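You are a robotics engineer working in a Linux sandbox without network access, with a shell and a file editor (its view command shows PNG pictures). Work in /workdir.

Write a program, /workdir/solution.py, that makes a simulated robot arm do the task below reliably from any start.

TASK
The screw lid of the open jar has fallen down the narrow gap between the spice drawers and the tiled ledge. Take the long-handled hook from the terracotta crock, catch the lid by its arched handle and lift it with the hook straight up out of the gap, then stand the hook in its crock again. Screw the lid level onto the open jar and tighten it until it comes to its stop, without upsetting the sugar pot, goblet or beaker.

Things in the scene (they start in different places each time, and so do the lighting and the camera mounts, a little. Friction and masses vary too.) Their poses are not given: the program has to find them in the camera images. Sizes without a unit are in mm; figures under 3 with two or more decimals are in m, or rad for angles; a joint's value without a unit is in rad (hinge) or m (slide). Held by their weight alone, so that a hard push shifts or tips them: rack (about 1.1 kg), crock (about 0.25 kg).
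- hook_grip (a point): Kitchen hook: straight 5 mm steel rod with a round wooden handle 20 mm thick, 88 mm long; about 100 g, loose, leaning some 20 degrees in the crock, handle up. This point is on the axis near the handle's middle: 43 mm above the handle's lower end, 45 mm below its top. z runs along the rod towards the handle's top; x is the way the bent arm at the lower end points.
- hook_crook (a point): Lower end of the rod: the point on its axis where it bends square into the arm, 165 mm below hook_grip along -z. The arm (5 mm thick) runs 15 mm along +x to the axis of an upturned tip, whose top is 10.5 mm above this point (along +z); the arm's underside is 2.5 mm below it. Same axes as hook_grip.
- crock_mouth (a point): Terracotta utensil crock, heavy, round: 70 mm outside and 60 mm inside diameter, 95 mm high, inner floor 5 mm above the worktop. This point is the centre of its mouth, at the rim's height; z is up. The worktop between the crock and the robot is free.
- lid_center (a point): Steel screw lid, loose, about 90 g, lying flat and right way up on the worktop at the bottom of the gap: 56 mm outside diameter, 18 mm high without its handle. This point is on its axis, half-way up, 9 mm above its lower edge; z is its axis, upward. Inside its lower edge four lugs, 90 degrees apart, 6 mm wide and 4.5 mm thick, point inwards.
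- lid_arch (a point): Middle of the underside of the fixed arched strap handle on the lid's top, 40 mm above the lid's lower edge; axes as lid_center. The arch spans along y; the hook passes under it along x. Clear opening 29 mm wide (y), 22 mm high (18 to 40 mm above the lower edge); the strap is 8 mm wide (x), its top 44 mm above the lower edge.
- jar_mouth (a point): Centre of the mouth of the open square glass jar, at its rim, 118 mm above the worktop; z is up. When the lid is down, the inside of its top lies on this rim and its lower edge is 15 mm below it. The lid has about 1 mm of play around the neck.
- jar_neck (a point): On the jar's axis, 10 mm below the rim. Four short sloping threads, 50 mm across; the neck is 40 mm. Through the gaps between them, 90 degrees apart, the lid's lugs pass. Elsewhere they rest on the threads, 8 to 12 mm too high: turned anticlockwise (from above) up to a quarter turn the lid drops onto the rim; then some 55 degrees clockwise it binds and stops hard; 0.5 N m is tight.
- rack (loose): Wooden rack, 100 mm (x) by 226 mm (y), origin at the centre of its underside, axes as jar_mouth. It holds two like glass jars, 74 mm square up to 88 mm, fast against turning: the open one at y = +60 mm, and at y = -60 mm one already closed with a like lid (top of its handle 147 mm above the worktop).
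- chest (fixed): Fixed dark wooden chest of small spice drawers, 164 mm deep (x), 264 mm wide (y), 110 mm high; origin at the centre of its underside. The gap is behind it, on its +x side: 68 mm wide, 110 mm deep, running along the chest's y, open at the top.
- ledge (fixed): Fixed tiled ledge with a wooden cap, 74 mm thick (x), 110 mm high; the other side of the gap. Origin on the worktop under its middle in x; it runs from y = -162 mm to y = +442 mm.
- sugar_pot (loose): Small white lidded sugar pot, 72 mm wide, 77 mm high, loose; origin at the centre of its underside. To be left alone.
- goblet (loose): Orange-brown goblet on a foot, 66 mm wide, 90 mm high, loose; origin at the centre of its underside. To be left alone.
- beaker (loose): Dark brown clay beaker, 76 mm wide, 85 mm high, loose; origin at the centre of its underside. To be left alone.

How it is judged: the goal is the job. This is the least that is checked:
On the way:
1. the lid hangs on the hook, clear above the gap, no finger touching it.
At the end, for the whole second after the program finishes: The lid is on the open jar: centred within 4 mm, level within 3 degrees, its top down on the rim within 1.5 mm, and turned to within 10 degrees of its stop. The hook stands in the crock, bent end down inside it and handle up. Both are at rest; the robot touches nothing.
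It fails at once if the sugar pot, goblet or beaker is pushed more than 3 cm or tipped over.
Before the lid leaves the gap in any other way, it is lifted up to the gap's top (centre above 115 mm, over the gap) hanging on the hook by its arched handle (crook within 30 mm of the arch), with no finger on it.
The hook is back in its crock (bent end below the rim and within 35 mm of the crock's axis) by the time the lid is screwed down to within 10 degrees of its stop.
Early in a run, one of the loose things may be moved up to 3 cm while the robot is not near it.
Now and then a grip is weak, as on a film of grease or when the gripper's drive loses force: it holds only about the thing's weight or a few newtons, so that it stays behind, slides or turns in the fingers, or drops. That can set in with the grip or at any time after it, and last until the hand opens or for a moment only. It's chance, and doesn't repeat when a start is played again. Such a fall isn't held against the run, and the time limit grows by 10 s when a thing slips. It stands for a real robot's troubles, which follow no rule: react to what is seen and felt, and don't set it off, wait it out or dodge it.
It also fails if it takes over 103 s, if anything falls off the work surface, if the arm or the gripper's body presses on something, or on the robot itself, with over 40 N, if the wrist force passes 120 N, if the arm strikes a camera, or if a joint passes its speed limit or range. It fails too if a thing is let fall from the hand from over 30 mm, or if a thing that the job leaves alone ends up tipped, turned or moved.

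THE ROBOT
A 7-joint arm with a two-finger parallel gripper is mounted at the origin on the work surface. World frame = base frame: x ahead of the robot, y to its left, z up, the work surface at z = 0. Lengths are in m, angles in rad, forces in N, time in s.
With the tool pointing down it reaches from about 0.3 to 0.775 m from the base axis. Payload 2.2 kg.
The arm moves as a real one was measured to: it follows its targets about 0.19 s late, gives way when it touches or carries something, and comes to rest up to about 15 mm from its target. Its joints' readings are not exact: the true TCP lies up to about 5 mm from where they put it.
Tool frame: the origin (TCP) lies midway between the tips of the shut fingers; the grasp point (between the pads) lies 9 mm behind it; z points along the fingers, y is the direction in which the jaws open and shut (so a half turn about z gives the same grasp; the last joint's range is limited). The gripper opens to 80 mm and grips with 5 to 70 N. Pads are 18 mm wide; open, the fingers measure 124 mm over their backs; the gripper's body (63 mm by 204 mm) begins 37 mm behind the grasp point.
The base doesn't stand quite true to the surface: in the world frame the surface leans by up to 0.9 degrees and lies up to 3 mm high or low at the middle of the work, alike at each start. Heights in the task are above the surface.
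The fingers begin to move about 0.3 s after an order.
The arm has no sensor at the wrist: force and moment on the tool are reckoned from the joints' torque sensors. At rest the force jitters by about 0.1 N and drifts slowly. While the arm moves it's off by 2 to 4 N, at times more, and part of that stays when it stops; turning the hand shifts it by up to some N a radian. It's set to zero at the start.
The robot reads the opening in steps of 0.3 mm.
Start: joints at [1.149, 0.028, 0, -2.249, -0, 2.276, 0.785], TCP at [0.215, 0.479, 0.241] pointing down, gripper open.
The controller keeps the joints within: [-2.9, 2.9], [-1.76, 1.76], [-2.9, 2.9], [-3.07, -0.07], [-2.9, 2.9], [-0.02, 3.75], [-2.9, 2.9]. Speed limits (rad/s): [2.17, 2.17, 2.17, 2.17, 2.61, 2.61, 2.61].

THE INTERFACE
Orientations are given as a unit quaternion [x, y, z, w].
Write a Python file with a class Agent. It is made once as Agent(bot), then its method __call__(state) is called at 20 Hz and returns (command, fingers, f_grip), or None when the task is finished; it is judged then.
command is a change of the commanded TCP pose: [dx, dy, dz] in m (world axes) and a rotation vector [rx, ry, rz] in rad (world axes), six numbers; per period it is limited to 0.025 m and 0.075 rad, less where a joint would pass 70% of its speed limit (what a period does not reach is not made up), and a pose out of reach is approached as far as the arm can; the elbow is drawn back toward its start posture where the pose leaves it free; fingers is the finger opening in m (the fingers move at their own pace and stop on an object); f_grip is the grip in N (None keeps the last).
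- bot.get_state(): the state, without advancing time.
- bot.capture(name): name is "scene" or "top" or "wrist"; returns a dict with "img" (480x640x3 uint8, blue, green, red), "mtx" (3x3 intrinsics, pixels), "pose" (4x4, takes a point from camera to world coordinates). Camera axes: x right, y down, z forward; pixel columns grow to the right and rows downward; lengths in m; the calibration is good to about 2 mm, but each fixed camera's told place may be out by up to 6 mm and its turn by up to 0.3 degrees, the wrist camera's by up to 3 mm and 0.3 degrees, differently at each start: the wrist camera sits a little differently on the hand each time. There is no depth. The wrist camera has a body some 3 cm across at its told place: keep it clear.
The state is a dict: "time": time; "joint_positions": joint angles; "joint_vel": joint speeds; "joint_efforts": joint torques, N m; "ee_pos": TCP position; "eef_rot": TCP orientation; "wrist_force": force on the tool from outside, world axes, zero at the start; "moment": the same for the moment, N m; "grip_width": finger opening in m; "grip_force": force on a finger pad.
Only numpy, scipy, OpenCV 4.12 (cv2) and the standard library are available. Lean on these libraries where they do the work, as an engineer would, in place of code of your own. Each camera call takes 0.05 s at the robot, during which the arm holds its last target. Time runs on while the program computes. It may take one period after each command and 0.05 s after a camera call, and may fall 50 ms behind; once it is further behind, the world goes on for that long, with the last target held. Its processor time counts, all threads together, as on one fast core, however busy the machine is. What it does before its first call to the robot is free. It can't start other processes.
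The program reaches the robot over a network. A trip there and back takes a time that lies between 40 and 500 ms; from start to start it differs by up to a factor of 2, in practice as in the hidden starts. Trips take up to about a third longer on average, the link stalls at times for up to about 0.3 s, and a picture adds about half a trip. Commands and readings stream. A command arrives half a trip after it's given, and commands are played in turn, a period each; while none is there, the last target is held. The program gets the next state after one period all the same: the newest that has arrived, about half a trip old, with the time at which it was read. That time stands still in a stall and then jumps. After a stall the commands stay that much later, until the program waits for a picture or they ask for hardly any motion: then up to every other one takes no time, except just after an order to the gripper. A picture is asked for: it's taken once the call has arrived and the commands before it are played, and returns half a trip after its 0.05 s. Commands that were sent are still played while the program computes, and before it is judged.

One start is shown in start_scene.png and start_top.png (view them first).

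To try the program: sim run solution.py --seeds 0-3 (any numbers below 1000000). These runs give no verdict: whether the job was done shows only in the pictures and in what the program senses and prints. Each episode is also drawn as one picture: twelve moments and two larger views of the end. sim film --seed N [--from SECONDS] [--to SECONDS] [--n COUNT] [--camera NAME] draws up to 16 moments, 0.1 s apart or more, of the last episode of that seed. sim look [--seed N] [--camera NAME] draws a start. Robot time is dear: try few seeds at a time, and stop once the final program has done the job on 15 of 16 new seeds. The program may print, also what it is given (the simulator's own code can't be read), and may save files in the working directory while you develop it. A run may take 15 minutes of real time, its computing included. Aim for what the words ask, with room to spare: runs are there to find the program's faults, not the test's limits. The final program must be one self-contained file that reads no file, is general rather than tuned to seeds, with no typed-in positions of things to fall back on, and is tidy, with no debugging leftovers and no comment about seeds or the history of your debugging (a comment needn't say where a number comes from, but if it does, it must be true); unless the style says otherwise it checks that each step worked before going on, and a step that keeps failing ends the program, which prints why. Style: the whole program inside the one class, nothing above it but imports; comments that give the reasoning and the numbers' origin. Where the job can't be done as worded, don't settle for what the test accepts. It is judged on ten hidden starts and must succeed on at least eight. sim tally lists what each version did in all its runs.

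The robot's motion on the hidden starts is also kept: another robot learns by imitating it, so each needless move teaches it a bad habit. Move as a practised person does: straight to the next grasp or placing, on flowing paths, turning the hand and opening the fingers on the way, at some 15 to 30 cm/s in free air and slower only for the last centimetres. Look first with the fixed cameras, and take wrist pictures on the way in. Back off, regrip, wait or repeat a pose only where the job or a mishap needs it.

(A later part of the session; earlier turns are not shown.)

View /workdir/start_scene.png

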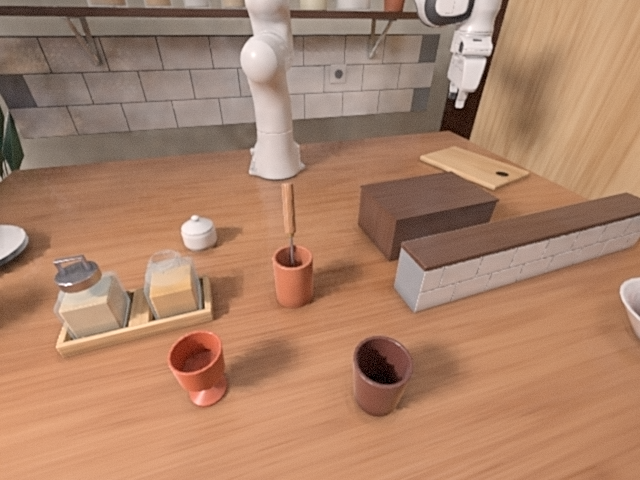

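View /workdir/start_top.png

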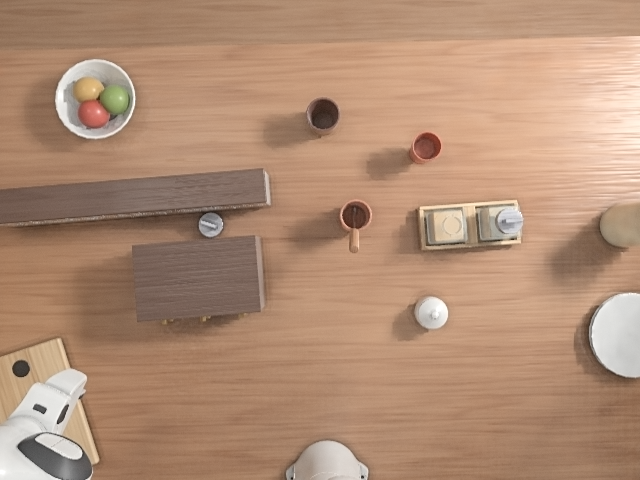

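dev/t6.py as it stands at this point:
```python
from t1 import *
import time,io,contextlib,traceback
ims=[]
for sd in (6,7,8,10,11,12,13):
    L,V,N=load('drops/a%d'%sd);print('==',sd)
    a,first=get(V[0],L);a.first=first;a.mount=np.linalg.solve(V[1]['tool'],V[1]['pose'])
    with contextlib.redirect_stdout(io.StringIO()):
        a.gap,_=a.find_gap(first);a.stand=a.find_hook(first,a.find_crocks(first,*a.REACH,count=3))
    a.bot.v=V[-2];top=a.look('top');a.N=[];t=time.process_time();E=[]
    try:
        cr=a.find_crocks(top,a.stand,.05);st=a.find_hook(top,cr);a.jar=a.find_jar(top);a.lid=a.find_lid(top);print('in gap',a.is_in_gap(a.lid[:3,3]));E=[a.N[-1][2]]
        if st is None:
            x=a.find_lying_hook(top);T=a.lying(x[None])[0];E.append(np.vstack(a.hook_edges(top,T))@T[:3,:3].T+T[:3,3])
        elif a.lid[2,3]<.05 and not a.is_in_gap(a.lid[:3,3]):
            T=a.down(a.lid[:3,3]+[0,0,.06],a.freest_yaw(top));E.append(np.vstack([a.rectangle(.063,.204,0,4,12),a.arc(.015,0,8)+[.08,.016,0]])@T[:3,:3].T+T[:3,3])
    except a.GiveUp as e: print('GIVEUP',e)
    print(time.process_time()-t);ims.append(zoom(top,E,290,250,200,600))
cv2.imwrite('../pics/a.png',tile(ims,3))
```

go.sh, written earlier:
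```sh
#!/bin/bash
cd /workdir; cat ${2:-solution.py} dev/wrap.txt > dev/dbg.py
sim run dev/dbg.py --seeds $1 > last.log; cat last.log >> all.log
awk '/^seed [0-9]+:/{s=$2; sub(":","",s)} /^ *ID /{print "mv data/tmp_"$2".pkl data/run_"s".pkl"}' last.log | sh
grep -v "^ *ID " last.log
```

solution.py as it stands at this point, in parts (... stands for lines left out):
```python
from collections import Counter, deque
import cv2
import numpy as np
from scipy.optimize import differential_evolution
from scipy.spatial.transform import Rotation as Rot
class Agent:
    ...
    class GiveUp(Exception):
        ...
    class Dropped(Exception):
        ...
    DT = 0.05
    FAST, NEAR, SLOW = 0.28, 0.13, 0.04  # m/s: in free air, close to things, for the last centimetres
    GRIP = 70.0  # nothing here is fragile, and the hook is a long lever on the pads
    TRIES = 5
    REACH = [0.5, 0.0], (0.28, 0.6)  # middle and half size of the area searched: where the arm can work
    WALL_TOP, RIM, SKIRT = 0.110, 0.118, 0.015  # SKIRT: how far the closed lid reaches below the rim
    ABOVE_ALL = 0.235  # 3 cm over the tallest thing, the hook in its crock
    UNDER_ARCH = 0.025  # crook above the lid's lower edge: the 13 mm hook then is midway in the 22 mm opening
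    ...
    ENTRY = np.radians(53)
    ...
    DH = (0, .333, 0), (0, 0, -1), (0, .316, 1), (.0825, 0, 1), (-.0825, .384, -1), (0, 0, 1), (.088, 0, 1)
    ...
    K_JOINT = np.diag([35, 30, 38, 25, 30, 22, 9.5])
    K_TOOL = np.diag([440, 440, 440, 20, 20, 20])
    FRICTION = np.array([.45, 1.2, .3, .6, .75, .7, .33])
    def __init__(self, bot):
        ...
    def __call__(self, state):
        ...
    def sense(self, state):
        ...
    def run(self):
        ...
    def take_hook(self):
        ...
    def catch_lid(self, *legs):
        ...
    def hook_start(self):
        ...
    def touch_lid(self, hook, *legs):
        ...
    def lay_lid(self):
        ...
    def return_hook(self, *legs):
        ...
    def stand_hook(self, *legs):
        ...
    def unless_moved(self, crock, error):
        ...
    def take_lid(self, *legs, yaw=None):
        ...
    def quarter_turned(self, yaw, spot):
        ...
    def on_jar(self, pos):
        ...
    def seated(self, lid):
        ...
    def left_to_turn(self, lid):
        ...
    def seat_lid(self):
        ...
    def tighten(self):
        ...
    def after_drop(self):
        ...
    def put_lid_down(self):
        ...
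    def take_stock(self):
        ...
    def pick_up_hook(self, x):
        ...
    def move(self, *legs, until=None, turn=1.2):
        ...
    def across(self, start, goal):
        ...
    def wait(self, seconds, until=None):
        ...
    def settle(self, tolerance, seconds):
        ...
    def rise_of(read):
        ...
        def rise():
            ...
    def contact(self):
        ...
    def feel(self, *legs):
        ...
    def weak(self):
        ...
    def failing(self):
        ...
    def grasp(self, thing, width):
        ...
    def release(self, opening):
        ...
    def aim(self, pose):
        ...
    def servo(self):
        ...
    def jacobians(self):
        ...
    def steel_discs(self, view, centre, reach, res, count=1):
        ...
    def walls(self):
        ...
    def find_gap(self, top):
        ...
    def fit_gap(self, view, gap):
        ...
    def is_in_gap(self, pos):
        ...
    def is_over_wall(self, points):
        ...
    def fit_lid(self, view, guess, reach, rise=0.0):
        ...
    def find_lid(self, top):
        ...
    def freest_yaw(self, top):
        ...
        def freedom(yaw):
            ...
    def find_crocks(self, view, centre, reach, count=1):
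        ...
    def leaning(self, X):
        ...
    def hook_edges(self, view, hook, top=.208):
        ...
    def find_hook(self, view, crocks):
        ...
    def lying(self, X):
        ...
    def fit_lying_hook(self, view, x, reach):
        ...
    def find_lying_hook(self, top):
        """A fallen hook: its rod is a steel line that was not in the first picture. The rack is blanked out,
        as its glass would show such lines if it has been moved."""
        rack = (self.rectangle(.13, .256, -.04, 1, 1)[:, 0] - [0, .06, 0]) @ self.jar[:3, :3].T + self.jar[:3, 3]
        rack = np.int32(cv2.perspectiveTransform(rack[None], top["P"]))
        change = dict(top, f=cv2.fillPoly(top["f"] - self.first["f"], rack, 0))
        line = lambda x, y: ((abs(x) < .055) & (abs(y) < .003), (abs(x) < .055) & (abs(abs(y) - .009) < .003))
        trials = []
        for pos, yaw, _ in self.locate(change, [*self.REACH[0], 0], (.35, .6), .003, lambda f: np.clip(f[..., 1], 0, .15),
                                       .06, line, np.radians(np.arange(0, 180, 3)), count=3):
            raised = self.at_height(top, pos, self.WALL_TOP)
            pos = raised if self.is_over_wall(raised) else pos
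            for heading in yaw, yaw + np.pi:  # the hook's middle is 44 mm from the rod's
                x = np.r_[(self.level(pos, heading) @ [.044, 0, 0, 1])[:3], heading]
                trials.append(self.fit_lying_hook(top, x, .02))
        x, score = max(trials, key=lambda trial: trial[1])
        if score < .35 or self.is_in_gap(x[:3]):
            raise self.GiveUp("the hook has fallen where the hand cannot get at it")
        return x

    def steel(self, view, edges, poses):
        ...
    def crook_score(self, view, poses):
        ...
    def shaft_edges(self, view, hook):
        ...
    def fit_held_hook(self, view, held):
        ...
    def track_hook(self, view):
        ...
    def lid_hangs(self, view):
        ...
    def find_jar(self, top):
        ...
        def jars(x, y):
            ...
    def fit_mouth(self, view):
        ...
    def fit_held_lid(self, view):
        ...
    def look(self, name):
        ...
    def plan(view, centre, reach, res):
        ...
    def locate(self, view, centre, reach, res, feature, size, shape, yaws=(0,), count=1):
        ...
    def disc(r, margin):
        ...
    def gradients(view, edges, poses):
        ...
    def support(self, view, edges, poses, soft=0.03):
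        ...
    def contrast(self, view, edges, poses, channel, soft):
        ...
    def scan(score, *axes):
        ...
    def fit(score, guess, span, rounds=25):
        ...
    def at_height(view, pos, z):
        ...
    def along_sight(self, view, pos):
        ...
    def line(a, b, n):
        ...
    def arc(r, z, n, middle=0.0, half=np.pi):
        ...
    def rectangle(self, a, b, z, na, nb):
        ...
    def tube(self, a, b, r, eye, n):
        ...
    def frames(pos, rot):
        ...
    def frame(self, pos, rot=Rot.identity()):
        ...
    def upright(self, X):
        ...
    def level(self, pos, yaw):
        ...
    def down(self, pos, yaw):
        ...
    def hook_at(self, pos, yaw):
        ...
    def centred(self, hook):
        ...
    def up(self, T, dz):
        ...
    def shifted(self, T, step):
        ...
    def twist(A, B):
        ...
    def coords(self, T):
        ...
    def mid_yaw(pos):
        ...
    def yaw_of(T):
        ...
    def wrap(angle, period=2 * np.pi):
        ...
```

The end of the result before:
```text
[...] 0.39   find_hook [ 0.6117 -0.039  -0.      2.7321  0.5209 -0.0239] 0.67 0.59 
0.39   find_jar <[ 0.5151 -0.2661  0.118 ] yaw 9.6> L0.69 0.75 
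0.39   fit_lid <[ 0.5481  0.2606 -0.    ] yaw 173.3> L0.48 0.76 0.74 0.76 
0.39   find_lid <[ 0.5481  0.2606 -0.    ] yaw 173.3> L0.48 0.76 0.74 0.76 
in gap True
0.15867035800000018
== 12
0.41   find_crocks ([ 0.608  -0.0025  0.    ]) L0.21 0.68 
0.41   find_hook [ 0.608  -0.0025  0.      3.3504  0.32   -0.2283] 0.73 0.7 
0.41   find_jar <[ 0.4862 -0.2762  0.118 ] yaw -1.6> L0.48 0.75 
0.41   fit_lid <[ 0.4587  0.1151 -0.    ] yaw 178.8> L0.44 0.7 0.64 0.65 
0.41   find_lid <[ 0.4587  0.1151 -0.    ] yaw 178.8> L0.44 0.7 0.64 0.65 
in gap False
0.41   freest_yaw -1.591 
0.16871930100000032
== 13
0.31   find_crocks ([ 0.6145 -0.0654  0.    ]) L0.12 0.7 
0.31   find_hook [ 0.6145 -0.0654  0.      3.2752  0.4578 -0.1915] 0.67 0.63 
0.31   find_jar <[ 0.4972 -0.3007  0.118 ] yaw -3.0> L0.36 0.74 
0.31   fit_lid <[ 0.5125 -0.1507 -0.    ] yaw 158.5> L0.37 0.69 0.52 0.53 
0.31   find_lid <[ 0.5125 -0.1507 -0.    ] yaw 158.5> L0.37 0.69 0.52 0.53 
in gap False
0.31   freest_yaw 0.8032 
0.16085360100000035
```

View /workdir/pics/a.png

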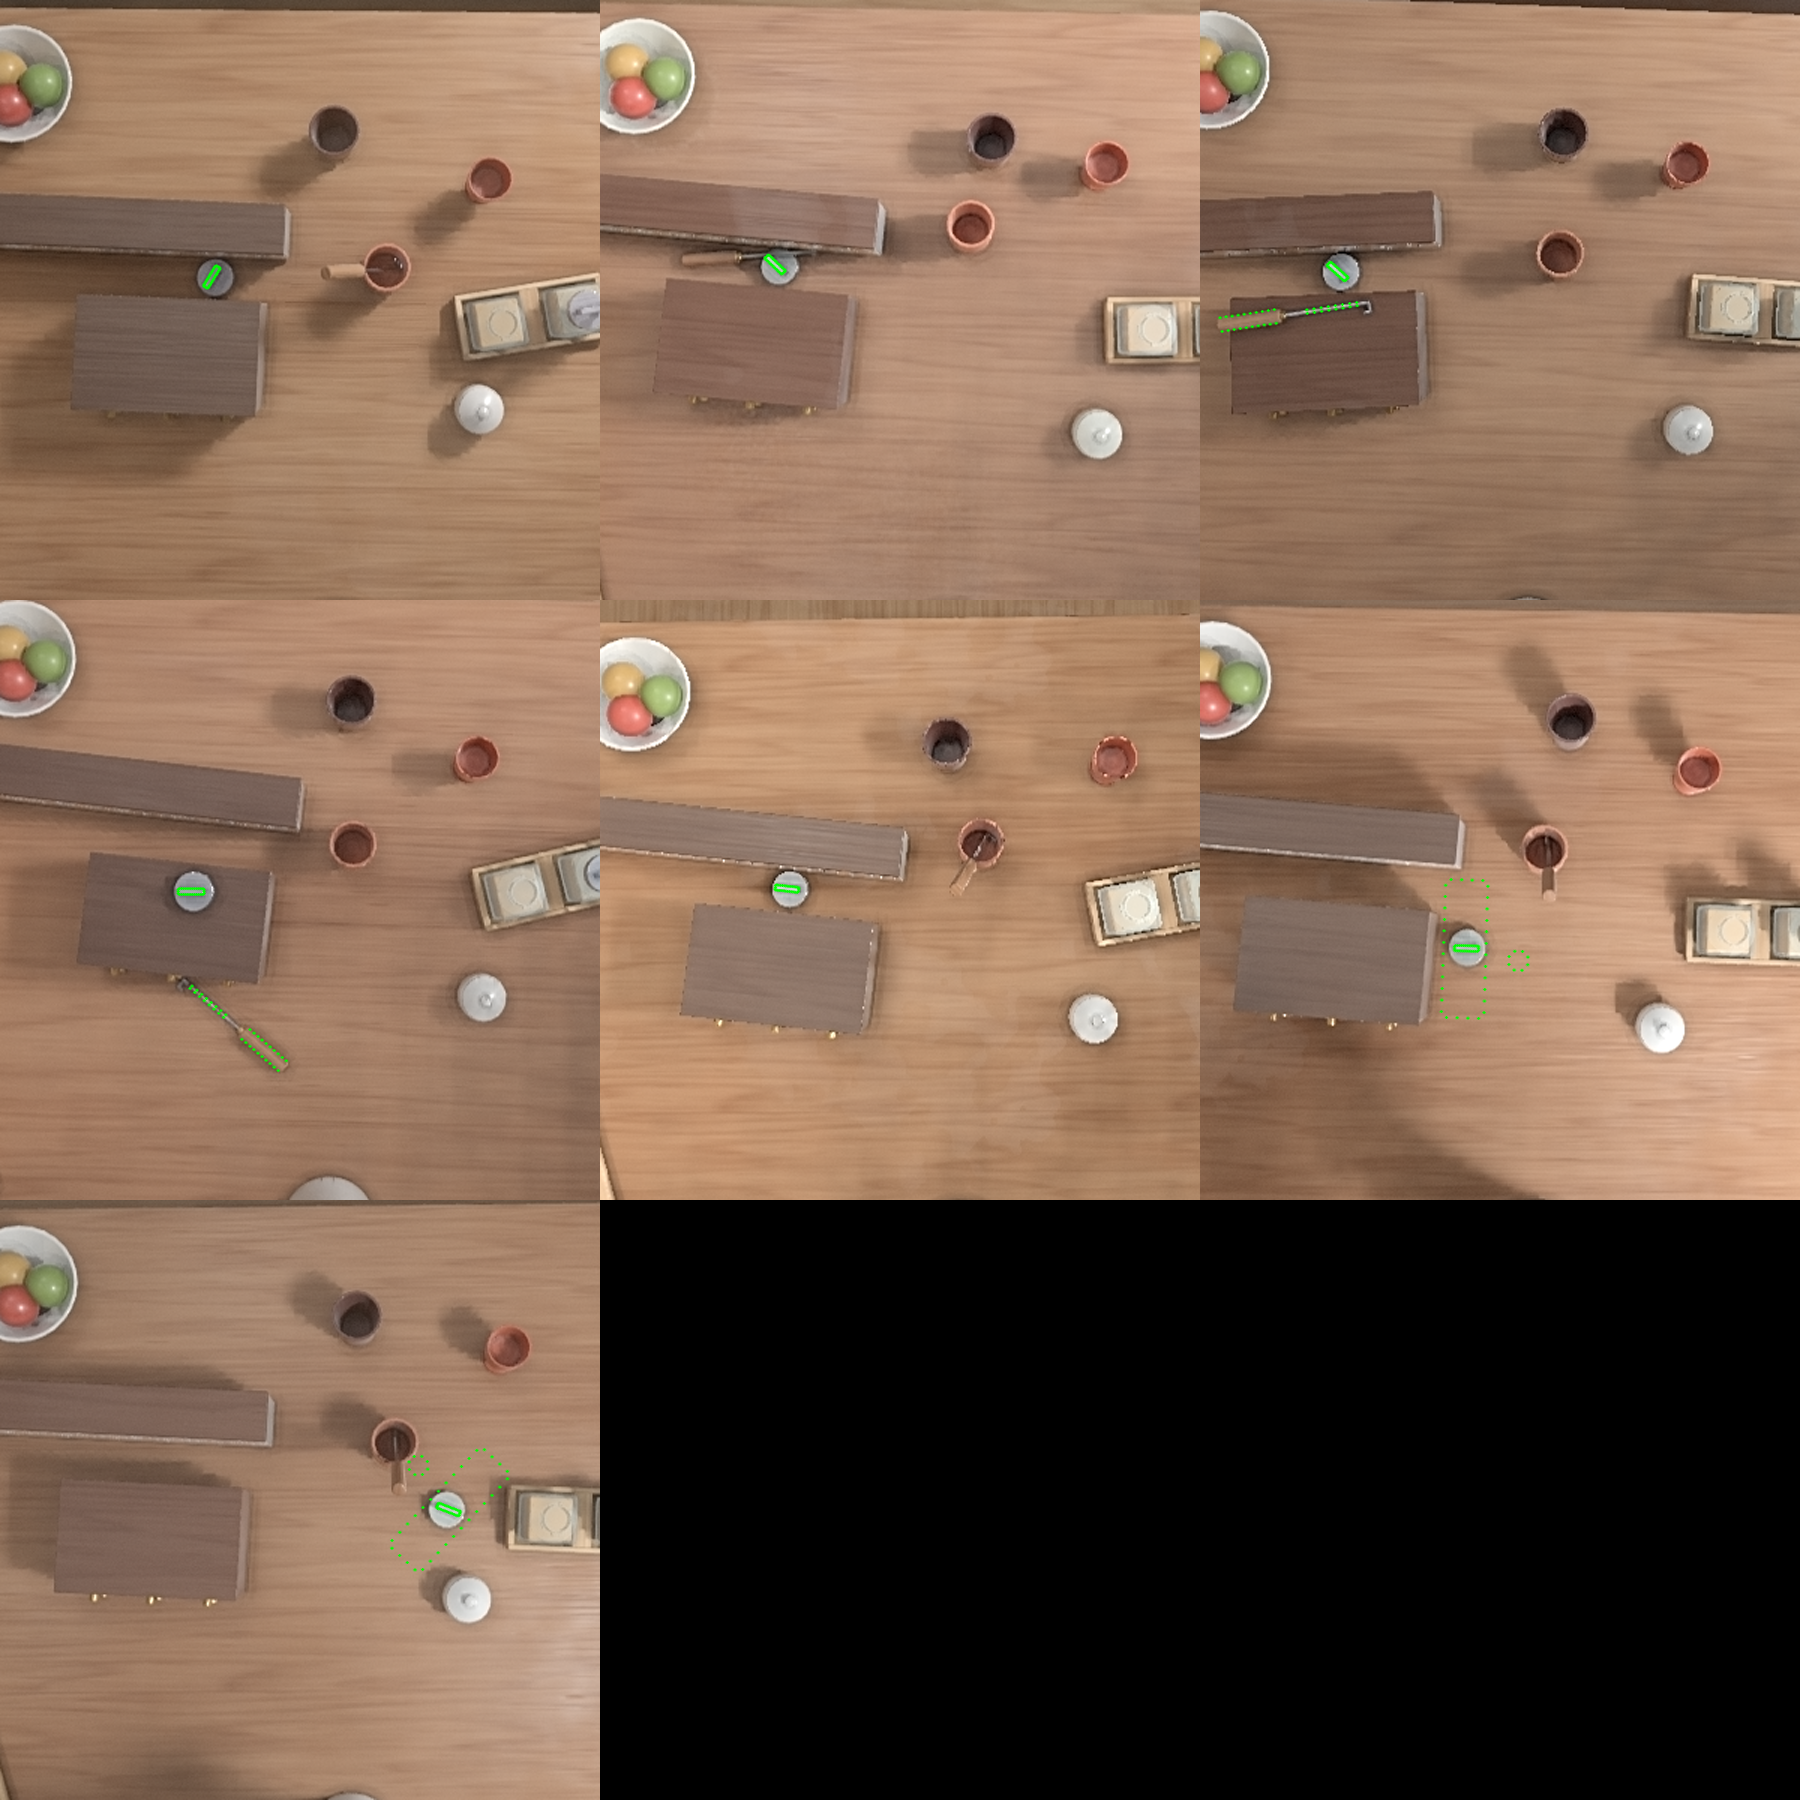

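```bash
cd /workdir && python3 - <<'P'
s=open('solution.py').read()
s=s.replace('''The rack is blanked out,
        as its glass would show such lines if it has been moved."""''','''The rack is blanked out
        with a 40 mm margin, as it leaves such lines if it has been moved."""''')
s=s.replace("self.rectangle(.13, .256, -.04, 1, 1)","self.rectangle(.18, .306, -.07, 1, 1)")
open('solution.py','w').write(s)
P
cd dev && python3 t6.py | grep -A12 "== 8" | grep lying; cd ..; ./go.sh 14-16
```

```text
0.47   fit_lying_hook ([0.499  0.3408 0.11   1.7475], 0.77) 0.62 0.77 
0.47   fit_lying_hook ([0.5085 0.2697 0.11   4.8353], 0.5013) 0.46 0.5 
0.47   fit_lying_hook ([0.5032 0.3126 0.11   1.759 ], 0.5081) 0.41 0.51 
0.47   fit_lying_hook ([0.5182 0.2277 0.11   4.8755], 0.4536) 0.37 0.45 
0.47   fit_lying_hook ([ 0.5684 -0.0654  0.      0.3489], 0.1412) 0.07 0.14 
0.47   fit_lying_hook ([ 0.5025 -0.0811  0.      3.5527], 0.05303) 0.05 0.05 
seed 14: ran (37.27 s, 0.54 s of it while the program computed)
  peaks (forces smoothed over 0.04 s; joint_speed as a share of its limit): {'wrist_N': 11.96, 'joint_speed': 0.53}
  printed:
    0.31   find_gap (<[0.5788 0.265  0.    ] yaw 6.0>, [0.578 0.273 0.   ]) L0.35 0.68 0.37 0.42 0.38 0.66 
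    0.31   fit_lid <[0.5785 0.2725 0.    ] yaw 107.0> L0.35 0.67 0.86 0.87 
    0.31   find_crocks ([ 0.7164 -0.2414  0.    ], [ 0.593  -0.0213  0.    ]) L0.41 0.76 0.72 0.39 
    0.31   find_hook [ 0.593  -0.0213  0.      2.9659  0.4339 -0.0646] 0.37 0.75 0.67 
    3.13   find_crocks ([ 0.5961 -0.0287  0.    ]) L0.25 0.63 
    3.13   find_hook [ 0.5961 -0.0287 -0.      2.8671  0.4363 -0.0018] 0.66 0.69 
    4.95 grasp -> True 
    4.95 take_hook -> catch_lid 
    7.83   fit_held_hook (<[-0.0004  0.0007  0.1711] yaw -0.1>, 0.8811) 0.88 1.3 <[-0.0009  0.0006  0.1711] yaw -0.1>
    7.83   track_hook False 0.88 1.3 
    7.83   fit_lid <[0.5892 0.2655 0.    ] yaw 107.0> L0.36 0.64 0.85 0.86 
    7.83   fit_gap <[0.5872 0.2659 0.    ] yaw 5.1> 0.56 
    9.63 feel -> True <[0.5819 0.2876 0.0209] yaw -73.1>
    10.48 touch_lid -> 0.0004353 
    13.27   lid_hangs True L0.35 L0.17 
    13.27 catch_lid -> lay_lid 
    15.27 feel -> True <[0.469  0.2033 0.13  ] yaw -27.2>
    15.72 touch_lid -> -0.0005224 
    15.72 lay_lid -> return_hook 
    18.20   lid_hangs False L0.05 L0.04 
    18.20   fit_held_hook (<[-0.0016  0.0006  0.1711] yaw -0.1>, 0.8948) 0.89 1.19 <[-0.0004  0.0007  0.1711] yaw -0.1>
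    18.20   track_hook False 0.89 1.19 
    18.20   find_crocks ([ 0.5958 -0.0357  0.    ]) L0.25 0.65 
    20.45 feel -> False <[ 0.6055 -0.0265  0.007 ] yaw -2.7>
    21.00 stand_hook -> None 
    21.00 return_hook -> take_lid 
    22.93   find_crocks ([ 0.5897 -0.0187 -0.    ]) L0.29 0.73 
    22.93   find_hook [ 0.5897 -0.0187 -0.      3.2226  0.32   -0.1124] 0.8 0.69 
    22.93   find_jar <[ 0.5574 -0.2534  0.118 ] yaw 0.3> L0.45 0.78 
    23.23   fit_lid <[0.4719 0.2007 0.1095] yaw 152.4> L0.29 0.46 0.68 0.71 
    25.12 grasp -> True 
    25.12 take_lid -> seat_lid 
    28.32   fit_mouth [ 0.5593 -0.2598  0.1175] L0.01 0.38 
    28.32   fit_held_lid <[-0.0014  0.0013  0.0072] yaw -179.9> 0.67 <[ 0.0003 -0.0004  0.0064] yaw -179.9>
    32.27 feel -> True <[ 0.5589 -0.2597  0.1014] yaw 143.4>
    32.27 seat_lid -> tighten 
    35.87   fit_lid <[ 0.5604 -0.2619  0.1033] yaw 93.9> L0.42 0.37 0.8 0.81 
    35.87 tighten -> None final [ 0.0011 -0.002   0.0008] rel 3.5
seed 15: ran (40.28 s, 0.4 s of it while the program computed)
  peaks (forces smoothed over 0.04 s; joint_speed as a share of its limit): {'wrist_N': 11.83, 'joint_speed': 0.59}
  printed:
    0.46   find_gap (<[0.5747 0.2763 0.    ] yaw -6.0>, [0.581 0.336 0.   ]) L0.36 0.55 0.28 0.36 0.28 0.57 
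    0.46   fit_lid <[ 0.582  0.337 -0.   ] yaw 58.3> L0.36 0.71 0.8 0.81 
    0.46   find_crocks ([ 0.7202 -0.1877  0.    ], [ 0.6068 -0.055   0.    ]) L0.32 0.74 0.69 0.3 
    0.46   find_hook [ 0.6068 -0.055   0.      3.7752  0.4958  0.0871] 0.28 0.75 0.74 
    3.73   find_crocks ([ 0.6032 -0.065   0.    ]) L0.26 0.55 
    3.73   find_hook [ 0.6032 -0.065   0.      3.843   0.4047 -0.0383] 0.48 0.5 
    5.59 grasp -> True 
    5.59 take_hook -> catch_lid 
    8.93   fit_held_hook (<[ 0.0059 -0.0027  0.17  ] yaw 0.1>, 1.024) 1.02 1.21 <[ 0.0007 -0.0003  0.17  ] yaw 0.1>
    8.93   track_hook False 1.02 1.21 
    8.93   fit_lid <[0.5883 0.331  0.    ] yaw 56.2> L0.42 0.66 0.84 0.86 
    8.93   fit_gap <[0.5816 0.2756 0.    ] yaw -5.5> 0.6 
    10.84 feel -> True <[0.5751 0.3103 0.0239] yaw 56.2>
    11.49 touch_lid -> 0.003356 
    14.40   lid_hangs True L0.39 L0.18 
    14.40 catch_lid -> lay_lid 
    16.56 feel -> True <[0.4543 0.2313 0.1329] yaw 10.5>
    17.41 touch_lid -> 0.002377 
    17.41 lay_lid -> return_hook 
    20.12   lid_hangs False L0.07 L0.07 
    20.12   fit_held_hook (<[ 0.0052 -0.0024  0.17  ] yaw 0.1>, 0.8741) 0.87 1.06 <[ 0.0059 -0.0027  0.17  ] yaw 0.1>
    20.12   track_hook False 0.87 1.06 
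    20.12   find_crocks ([ 0.6069 -0.0674 -0.    ]) L0.33 0.68 
    22.38 feel -> True <[ 0.6125 -0.0622  0.0105] yaw -6.1>
    22.98 stand_hook -> None 
    22.98 return_hook -> take_lid 
    25.21   find_crocks ([ 0.5993 -0.0535  0.    ]) L0.21 0.68 
    25.21   find_hook [ 0.5993 -0.0535 -0.      3.2405  0.4619 -0.215 ] 0.65 0.65 
    25.21   find_jar <[ 0.5372 -0.219   0.118 ] yaw 12.8> L0.40 0.75 
    25.58   fit_lid <[0.4602 0.2356 0.11  ] yaw 11.9> L0.34 0.58 0.71 0.72 
    27.53 grasp -> True 
    27.53 take_lid -> seat_lid 
    30.96   fit_mouth [ 0.5404 -0.2216  0.1188] L0.01 0.47 
    30.96   fit_held_lid <[-0.0002 -0.0023  0.005 ] yaw -0.0> 0.64 <[ 0.0004 -0.      0.005 ] yaw -0.0>
    34.86 feel -> True <[ 0.5406 -0.2214  0.1024] yaw -24.2>
    34.86 seat_lid -> tighten 
    38.91   fit_lid <[ 0.544  -0.2241  0.1036] yaw 104.6> L0.39 0.38 0.73 0.74 
    38.91 tighten -> None final [ 0.0036 -0.0025 -0.0002] rel 1.8
seed 16: ran (43.04 s, 0.36 s of it while the program computed)
  peaks (forces smoothed over 0.04 s; joint_speed as a share of its limit): {'wrist_N': 12.75, 'joint_speed': 0.52}
  printed:
    0.40   find_gap (<[0.5684 0.249  0.    ] yaw -1.0>, [0.569 0.285 0.   ]) L0.49 0.68 0.36 0.32 0.23 0.6 
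    0.40   fit_lid <[ 0.5679  0.2833 -0.    ] yaw 34.1> L0.50 0.74 0.78 0.78 
    0.40   find_crocks ([ 0.7345 -0.212  -0.    ], [ 0.6184 -0.0711 -0.    ]) L0.34 0.72 0.7 0.38 
    0.40   find_hook [ 0.6184 -0.0711  0.      2.9012  0.4384 -0.0586] 0.31 0.76 0.68 
    3.42   find_crocks ([ 0.6217 -0.0665  0.    ]) L0.17 0.54 
    3.42   find_hook [ 0.6217 -0.0665 -0.      2.8424  0.4294 -0.0158] 0.6 0.7 
    5.23 grasp -> True 
    5.23 take_hook -> catch_lid 
    8.22   fit_held_hook (<[0.0003 0.0002 0.1709] yaw 0.4>, 1.045) 1.04 1.16 <[-0.0013  0.0011  0.1709] yaw 0.4>
    8.22   track_hook False 1.04 1.16 
    8.22   fit_lid <[ 0.5765  0.2843 -0.    ] yaw 33.7> L0.50 0.66 0.84 0.85 
    8.22   fit_gap <[0.576  0.2489 0.    ] yaw -1.5> 0.59 
    10.23 feel -> True <[0.5558 0.2699 0.0213] yaw 33.8>
    10.83 touch_lid -> 0.0008141 
    13.67   lid_hangs True L0.46 L0.22 
    13.67 catch_lid -> lay_lid 
    15.82 feel -> True <[0.451  0.1975 0.1305] yaw -0.5>
    16.32 touch_lid -> -2.179e-06 
    16.32 lay_lid -> return_hook 
    19.01   lid_hangs False L0.05 L0.05 
    19.01   fit_held_hook (<[-0.0022  0.0005  0.171 ] yaw 0.4>, 0.92) 0.92 1.05 <[0.0003 0.0002 0.1709] yaw 0.4>
    19.01   track_hook False 0.92 1.05 
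    19.01   find_crocks ([ 0.6198 -0.0753  0.    ]) L0.21 0.62 
    21.25 feel -> False <[ 0.6308 -0.0649  0.0068] yaw -6.2>
    21.86 stand_hook -> None 
    21.86 return_hook -> take_lid 
    23.96   find_crocks ([ 0.618  -0.0732  0.    ]) L0.27 0.72 
    23.96   find_hook [ 0.618  -0.0732  0.      2.9832  0.3204  0.0051] 0.8 0.71 
    23.96   find_jar <[ 0.4737 -0.2809  0.118 ] yaw 16.3> L0.47 0.79 
    24.29   fit_lid <[0.4575 0.2003 0.11  ] yaw 0.7> L0.42 0.53 0.62 0.64 
    26.19 grasp -> True 
    26.19 take_lid -> seat_lid 
    26.34 WEAK True 42.77466322761029
    29.48   fit_mouth [ 0.4782 -0.2776  0.1191] L0.01 0.32 
    29.48   fit_held_lid <[-0.0005 -0.0002  0.0066] yaw 0.0> 0.61 <[ 0.0005 -0.0002  0.0065] yaw 0.0>
    33.58 feel -> True <[ 0.4781 -0.2771  0.1018] yaw -20.6>
    33.58 seat_lid -> tighten 
    33.58 WEAK False 36.61365338601172
    35.09   fit_lid <[ 0.4771 -0.2785  0.1019] yaw 159.5> L0.40 0.45 0.74 0.75 
    35.09 tighten -> take_lid final [-0.0011 -0.0008 -0.0023] rel -36.8
    36.03   fit_lid <[ 0.4769 -0.2784  0.1011] yaw 158.4> L0.40 0.46 0.71 0.72 
    37.93 grasp -> True 
    37.93 take_lid -> tighten 
    41.68   fit_lid <[ 0.4787 -0.2752  0.0989] yaw 108.5> L0.44 0.39 0.74 0.75 
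    41.68 tighten -> None final [ 0.0005  0.0024 -0.0052] rel 2.1
seed 14 drawn, picture: /workdir/pics/film_60_14.png
seed 15 drawn, picture: /workdir/pics/film_60_15.png
seed 16 drawn, picture: /workdir/pics/film_60_16.png
3 run
```

View /workdir/pics/film_60_14.png

```bash
cd /workdir/dev; cat scr.py; python3 scr.py 14 15 16; cat show.py; cat inj.txt
```

View /workdir/pics/b.png

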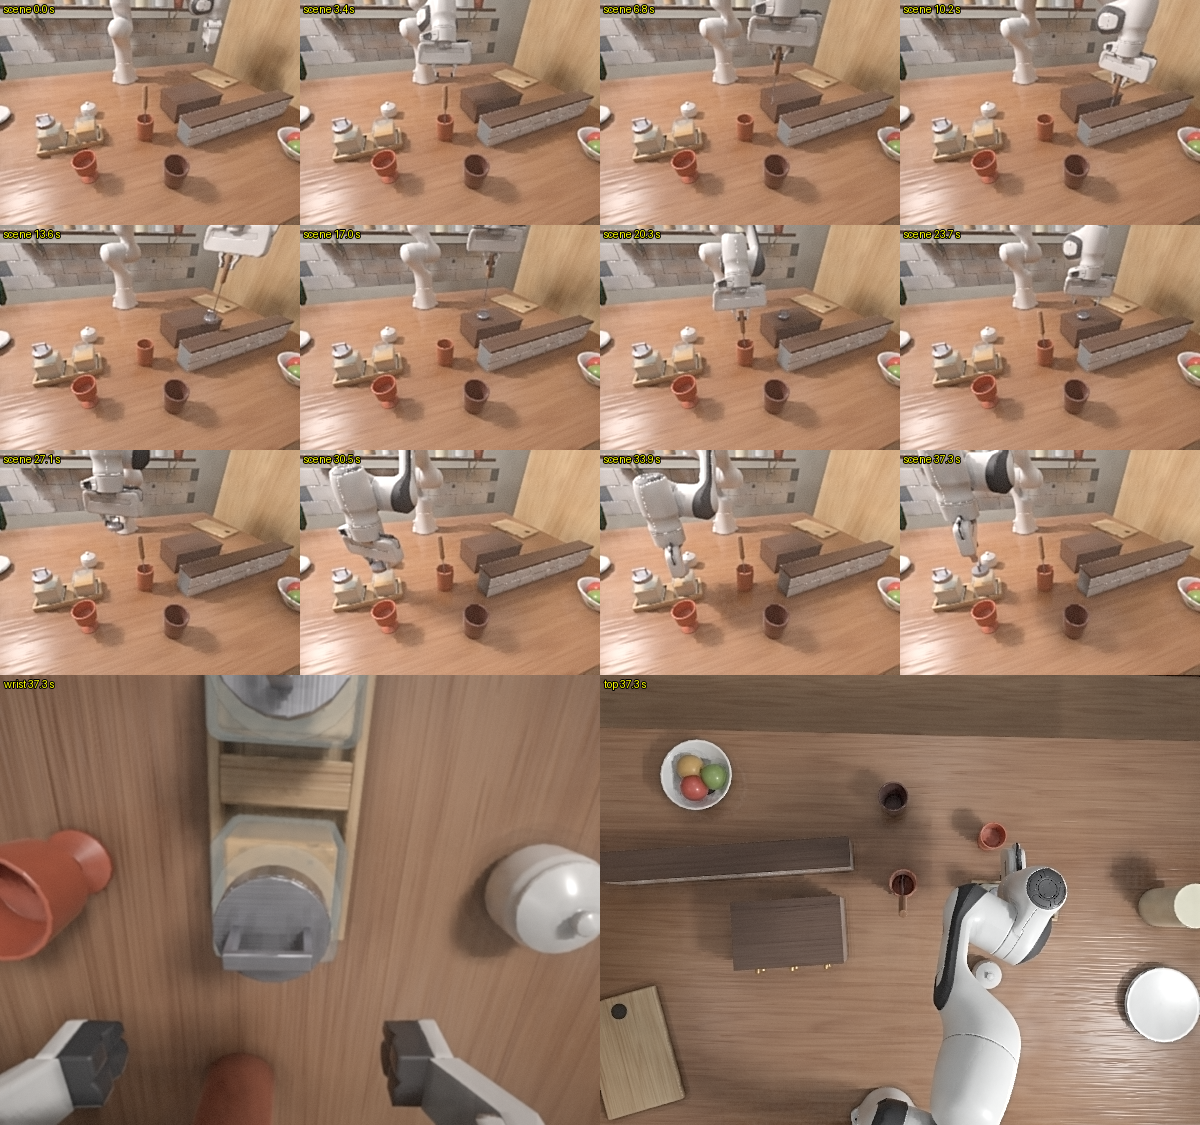

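```text
from u import *
import sys
out=[]
for sd in sys.argv[1:]:
    L,V,N=load('run_'+sd);t0=[V[k]['t'] for n,k,e in N if n=='fit_mouth'][0]
    L=[l for l in L if l[0]['time']>t0];t=[l[0]['time'] for l in L]
    yaw=np.degrees(np.unwrap([R.from_quat(l[0]['eef_rot']).as_euler('xyz')[2] for l in L]));yr=np.degrees(np.unwrap([np.arctan2(l[1][1,0],l[1][0,0]) for l in L]))
    p=np.array([l[0]['ee_pos'] for l in L]);pr_=np.array([l[1][:3,3] for l in L])
    plot('/tmp/p.png',t,[('seed %s yaw'%sd,np.c_[yaw,yr]),('z',np.clip(np.c_[p[:,2],pr_[:,2]],0,.13)*1000),('xy',np.clip(p-pr_,-.004,.004)[:,:2]*1000),('F',[l[0]['wrist_force'] for l in L]),('Mz',[l[0]['moment'][2] for l in L]),('grip',[[l[0]['grip_force'],l[0]['grip_width']*1000] for l in L])],W=640,H=170);out.append(cv2.imread('/tmp/p.png'))
    k=[k for n,k,e in N if n=='fit_mouth'][0]
    out[-1]=np.vstack([out[-1],zoom(V[k],[e for n,j,e in N if j==k],270,320,160)[:640],V[-1]['img']])
cv2.imwrite('../pics/b.png',np.hstack(out))
from u import *
import sys
L,V,N=load('run_'+sys.argv[1])
ims=[]
for i,v in enumerate(V):
    im=v['img'].copy()
    for n,k,e in N:
        if k==i:
            for p in pr(v,e.mean(1)): cv2.circle(im,tuple(np.int32(p*16)),10,(0,255,0),-1,cv2.LINE_AA,4)
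    cv2.putText(im,'%d t=%.1f'%(i,v['t']),(5,20),0,.6,(255,255,255),2);ims.append(im)
cv2.imwrite('../pics/a.png',tile(ims,3 if len(ims)<13 else 4))
a,b=(float(sys.argv[2]),float(sys.argv[3])) if len(sys.argv)>2 else (0,999)
L=[l for l in L if a<=l[0]['time']<=b]
t=[l[0]['time'] for l in L]
er=np.degrees([(R.from_quat(l[0]['eef_rot'])*R.from_matrix(l[1][:3,:3]).inv()).as_rotvec() for l in L])
p=np.array([l[0]['ee_pos'] for l in L])
sp=np.linalg.norm([fk(l[0]['joint_positions'])[2][:3]@l[0]['joint_vel'] for l in L],axis=1)
plot('../pics/b.png',t,[('speed',sp),('z',np.c_[p[:,2],[l[1][2,3] for l in L]]),('e',np.clip((p-[l[1][:3,3] for l in L])*1000,-8,8)),('er',np.clip(er,-3,3)),('F',[l[0]['wrist_force'] for l in L]),('M,t7',[np.r_[l[0]['moment'],l[0]['joint_efforts'][6]] for l in L]),('w,f',[[l[0]['grip_width']*1000,l[0]['grip_force']] for l in L])],H=190)


_Log = Agent
class Agent(_Log):
    PLAN=@PLAN@
    t0=None;done=False
    def __call__(s, st):
        r=super().__call__(st)
        p=s.PLAN.get(s.id)
        if r is None or not p: return r
        g=s.job.gi_yieldfrom;names=[]
        while g is not None: names.append(g.gi_code.co_name);g=g.gi_yieldfrom
        if s.t0 is None and p[0] in names: s.t0=st['time']
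        if s.t0 is not None and not s.done and st['time']>s.t0+p[1]:
            if s.held is None or st['time']>s.t0+p[1]+p[3]: s.done=True
            else:
                if not hasattr(s,'said'): s.said=print('%.2f INJECT'%st['time'],p)
                return (r[0],s.width+.003,r[2]) if p[2]=='drop' else (r[0],r[1],p[2])
        return r
```

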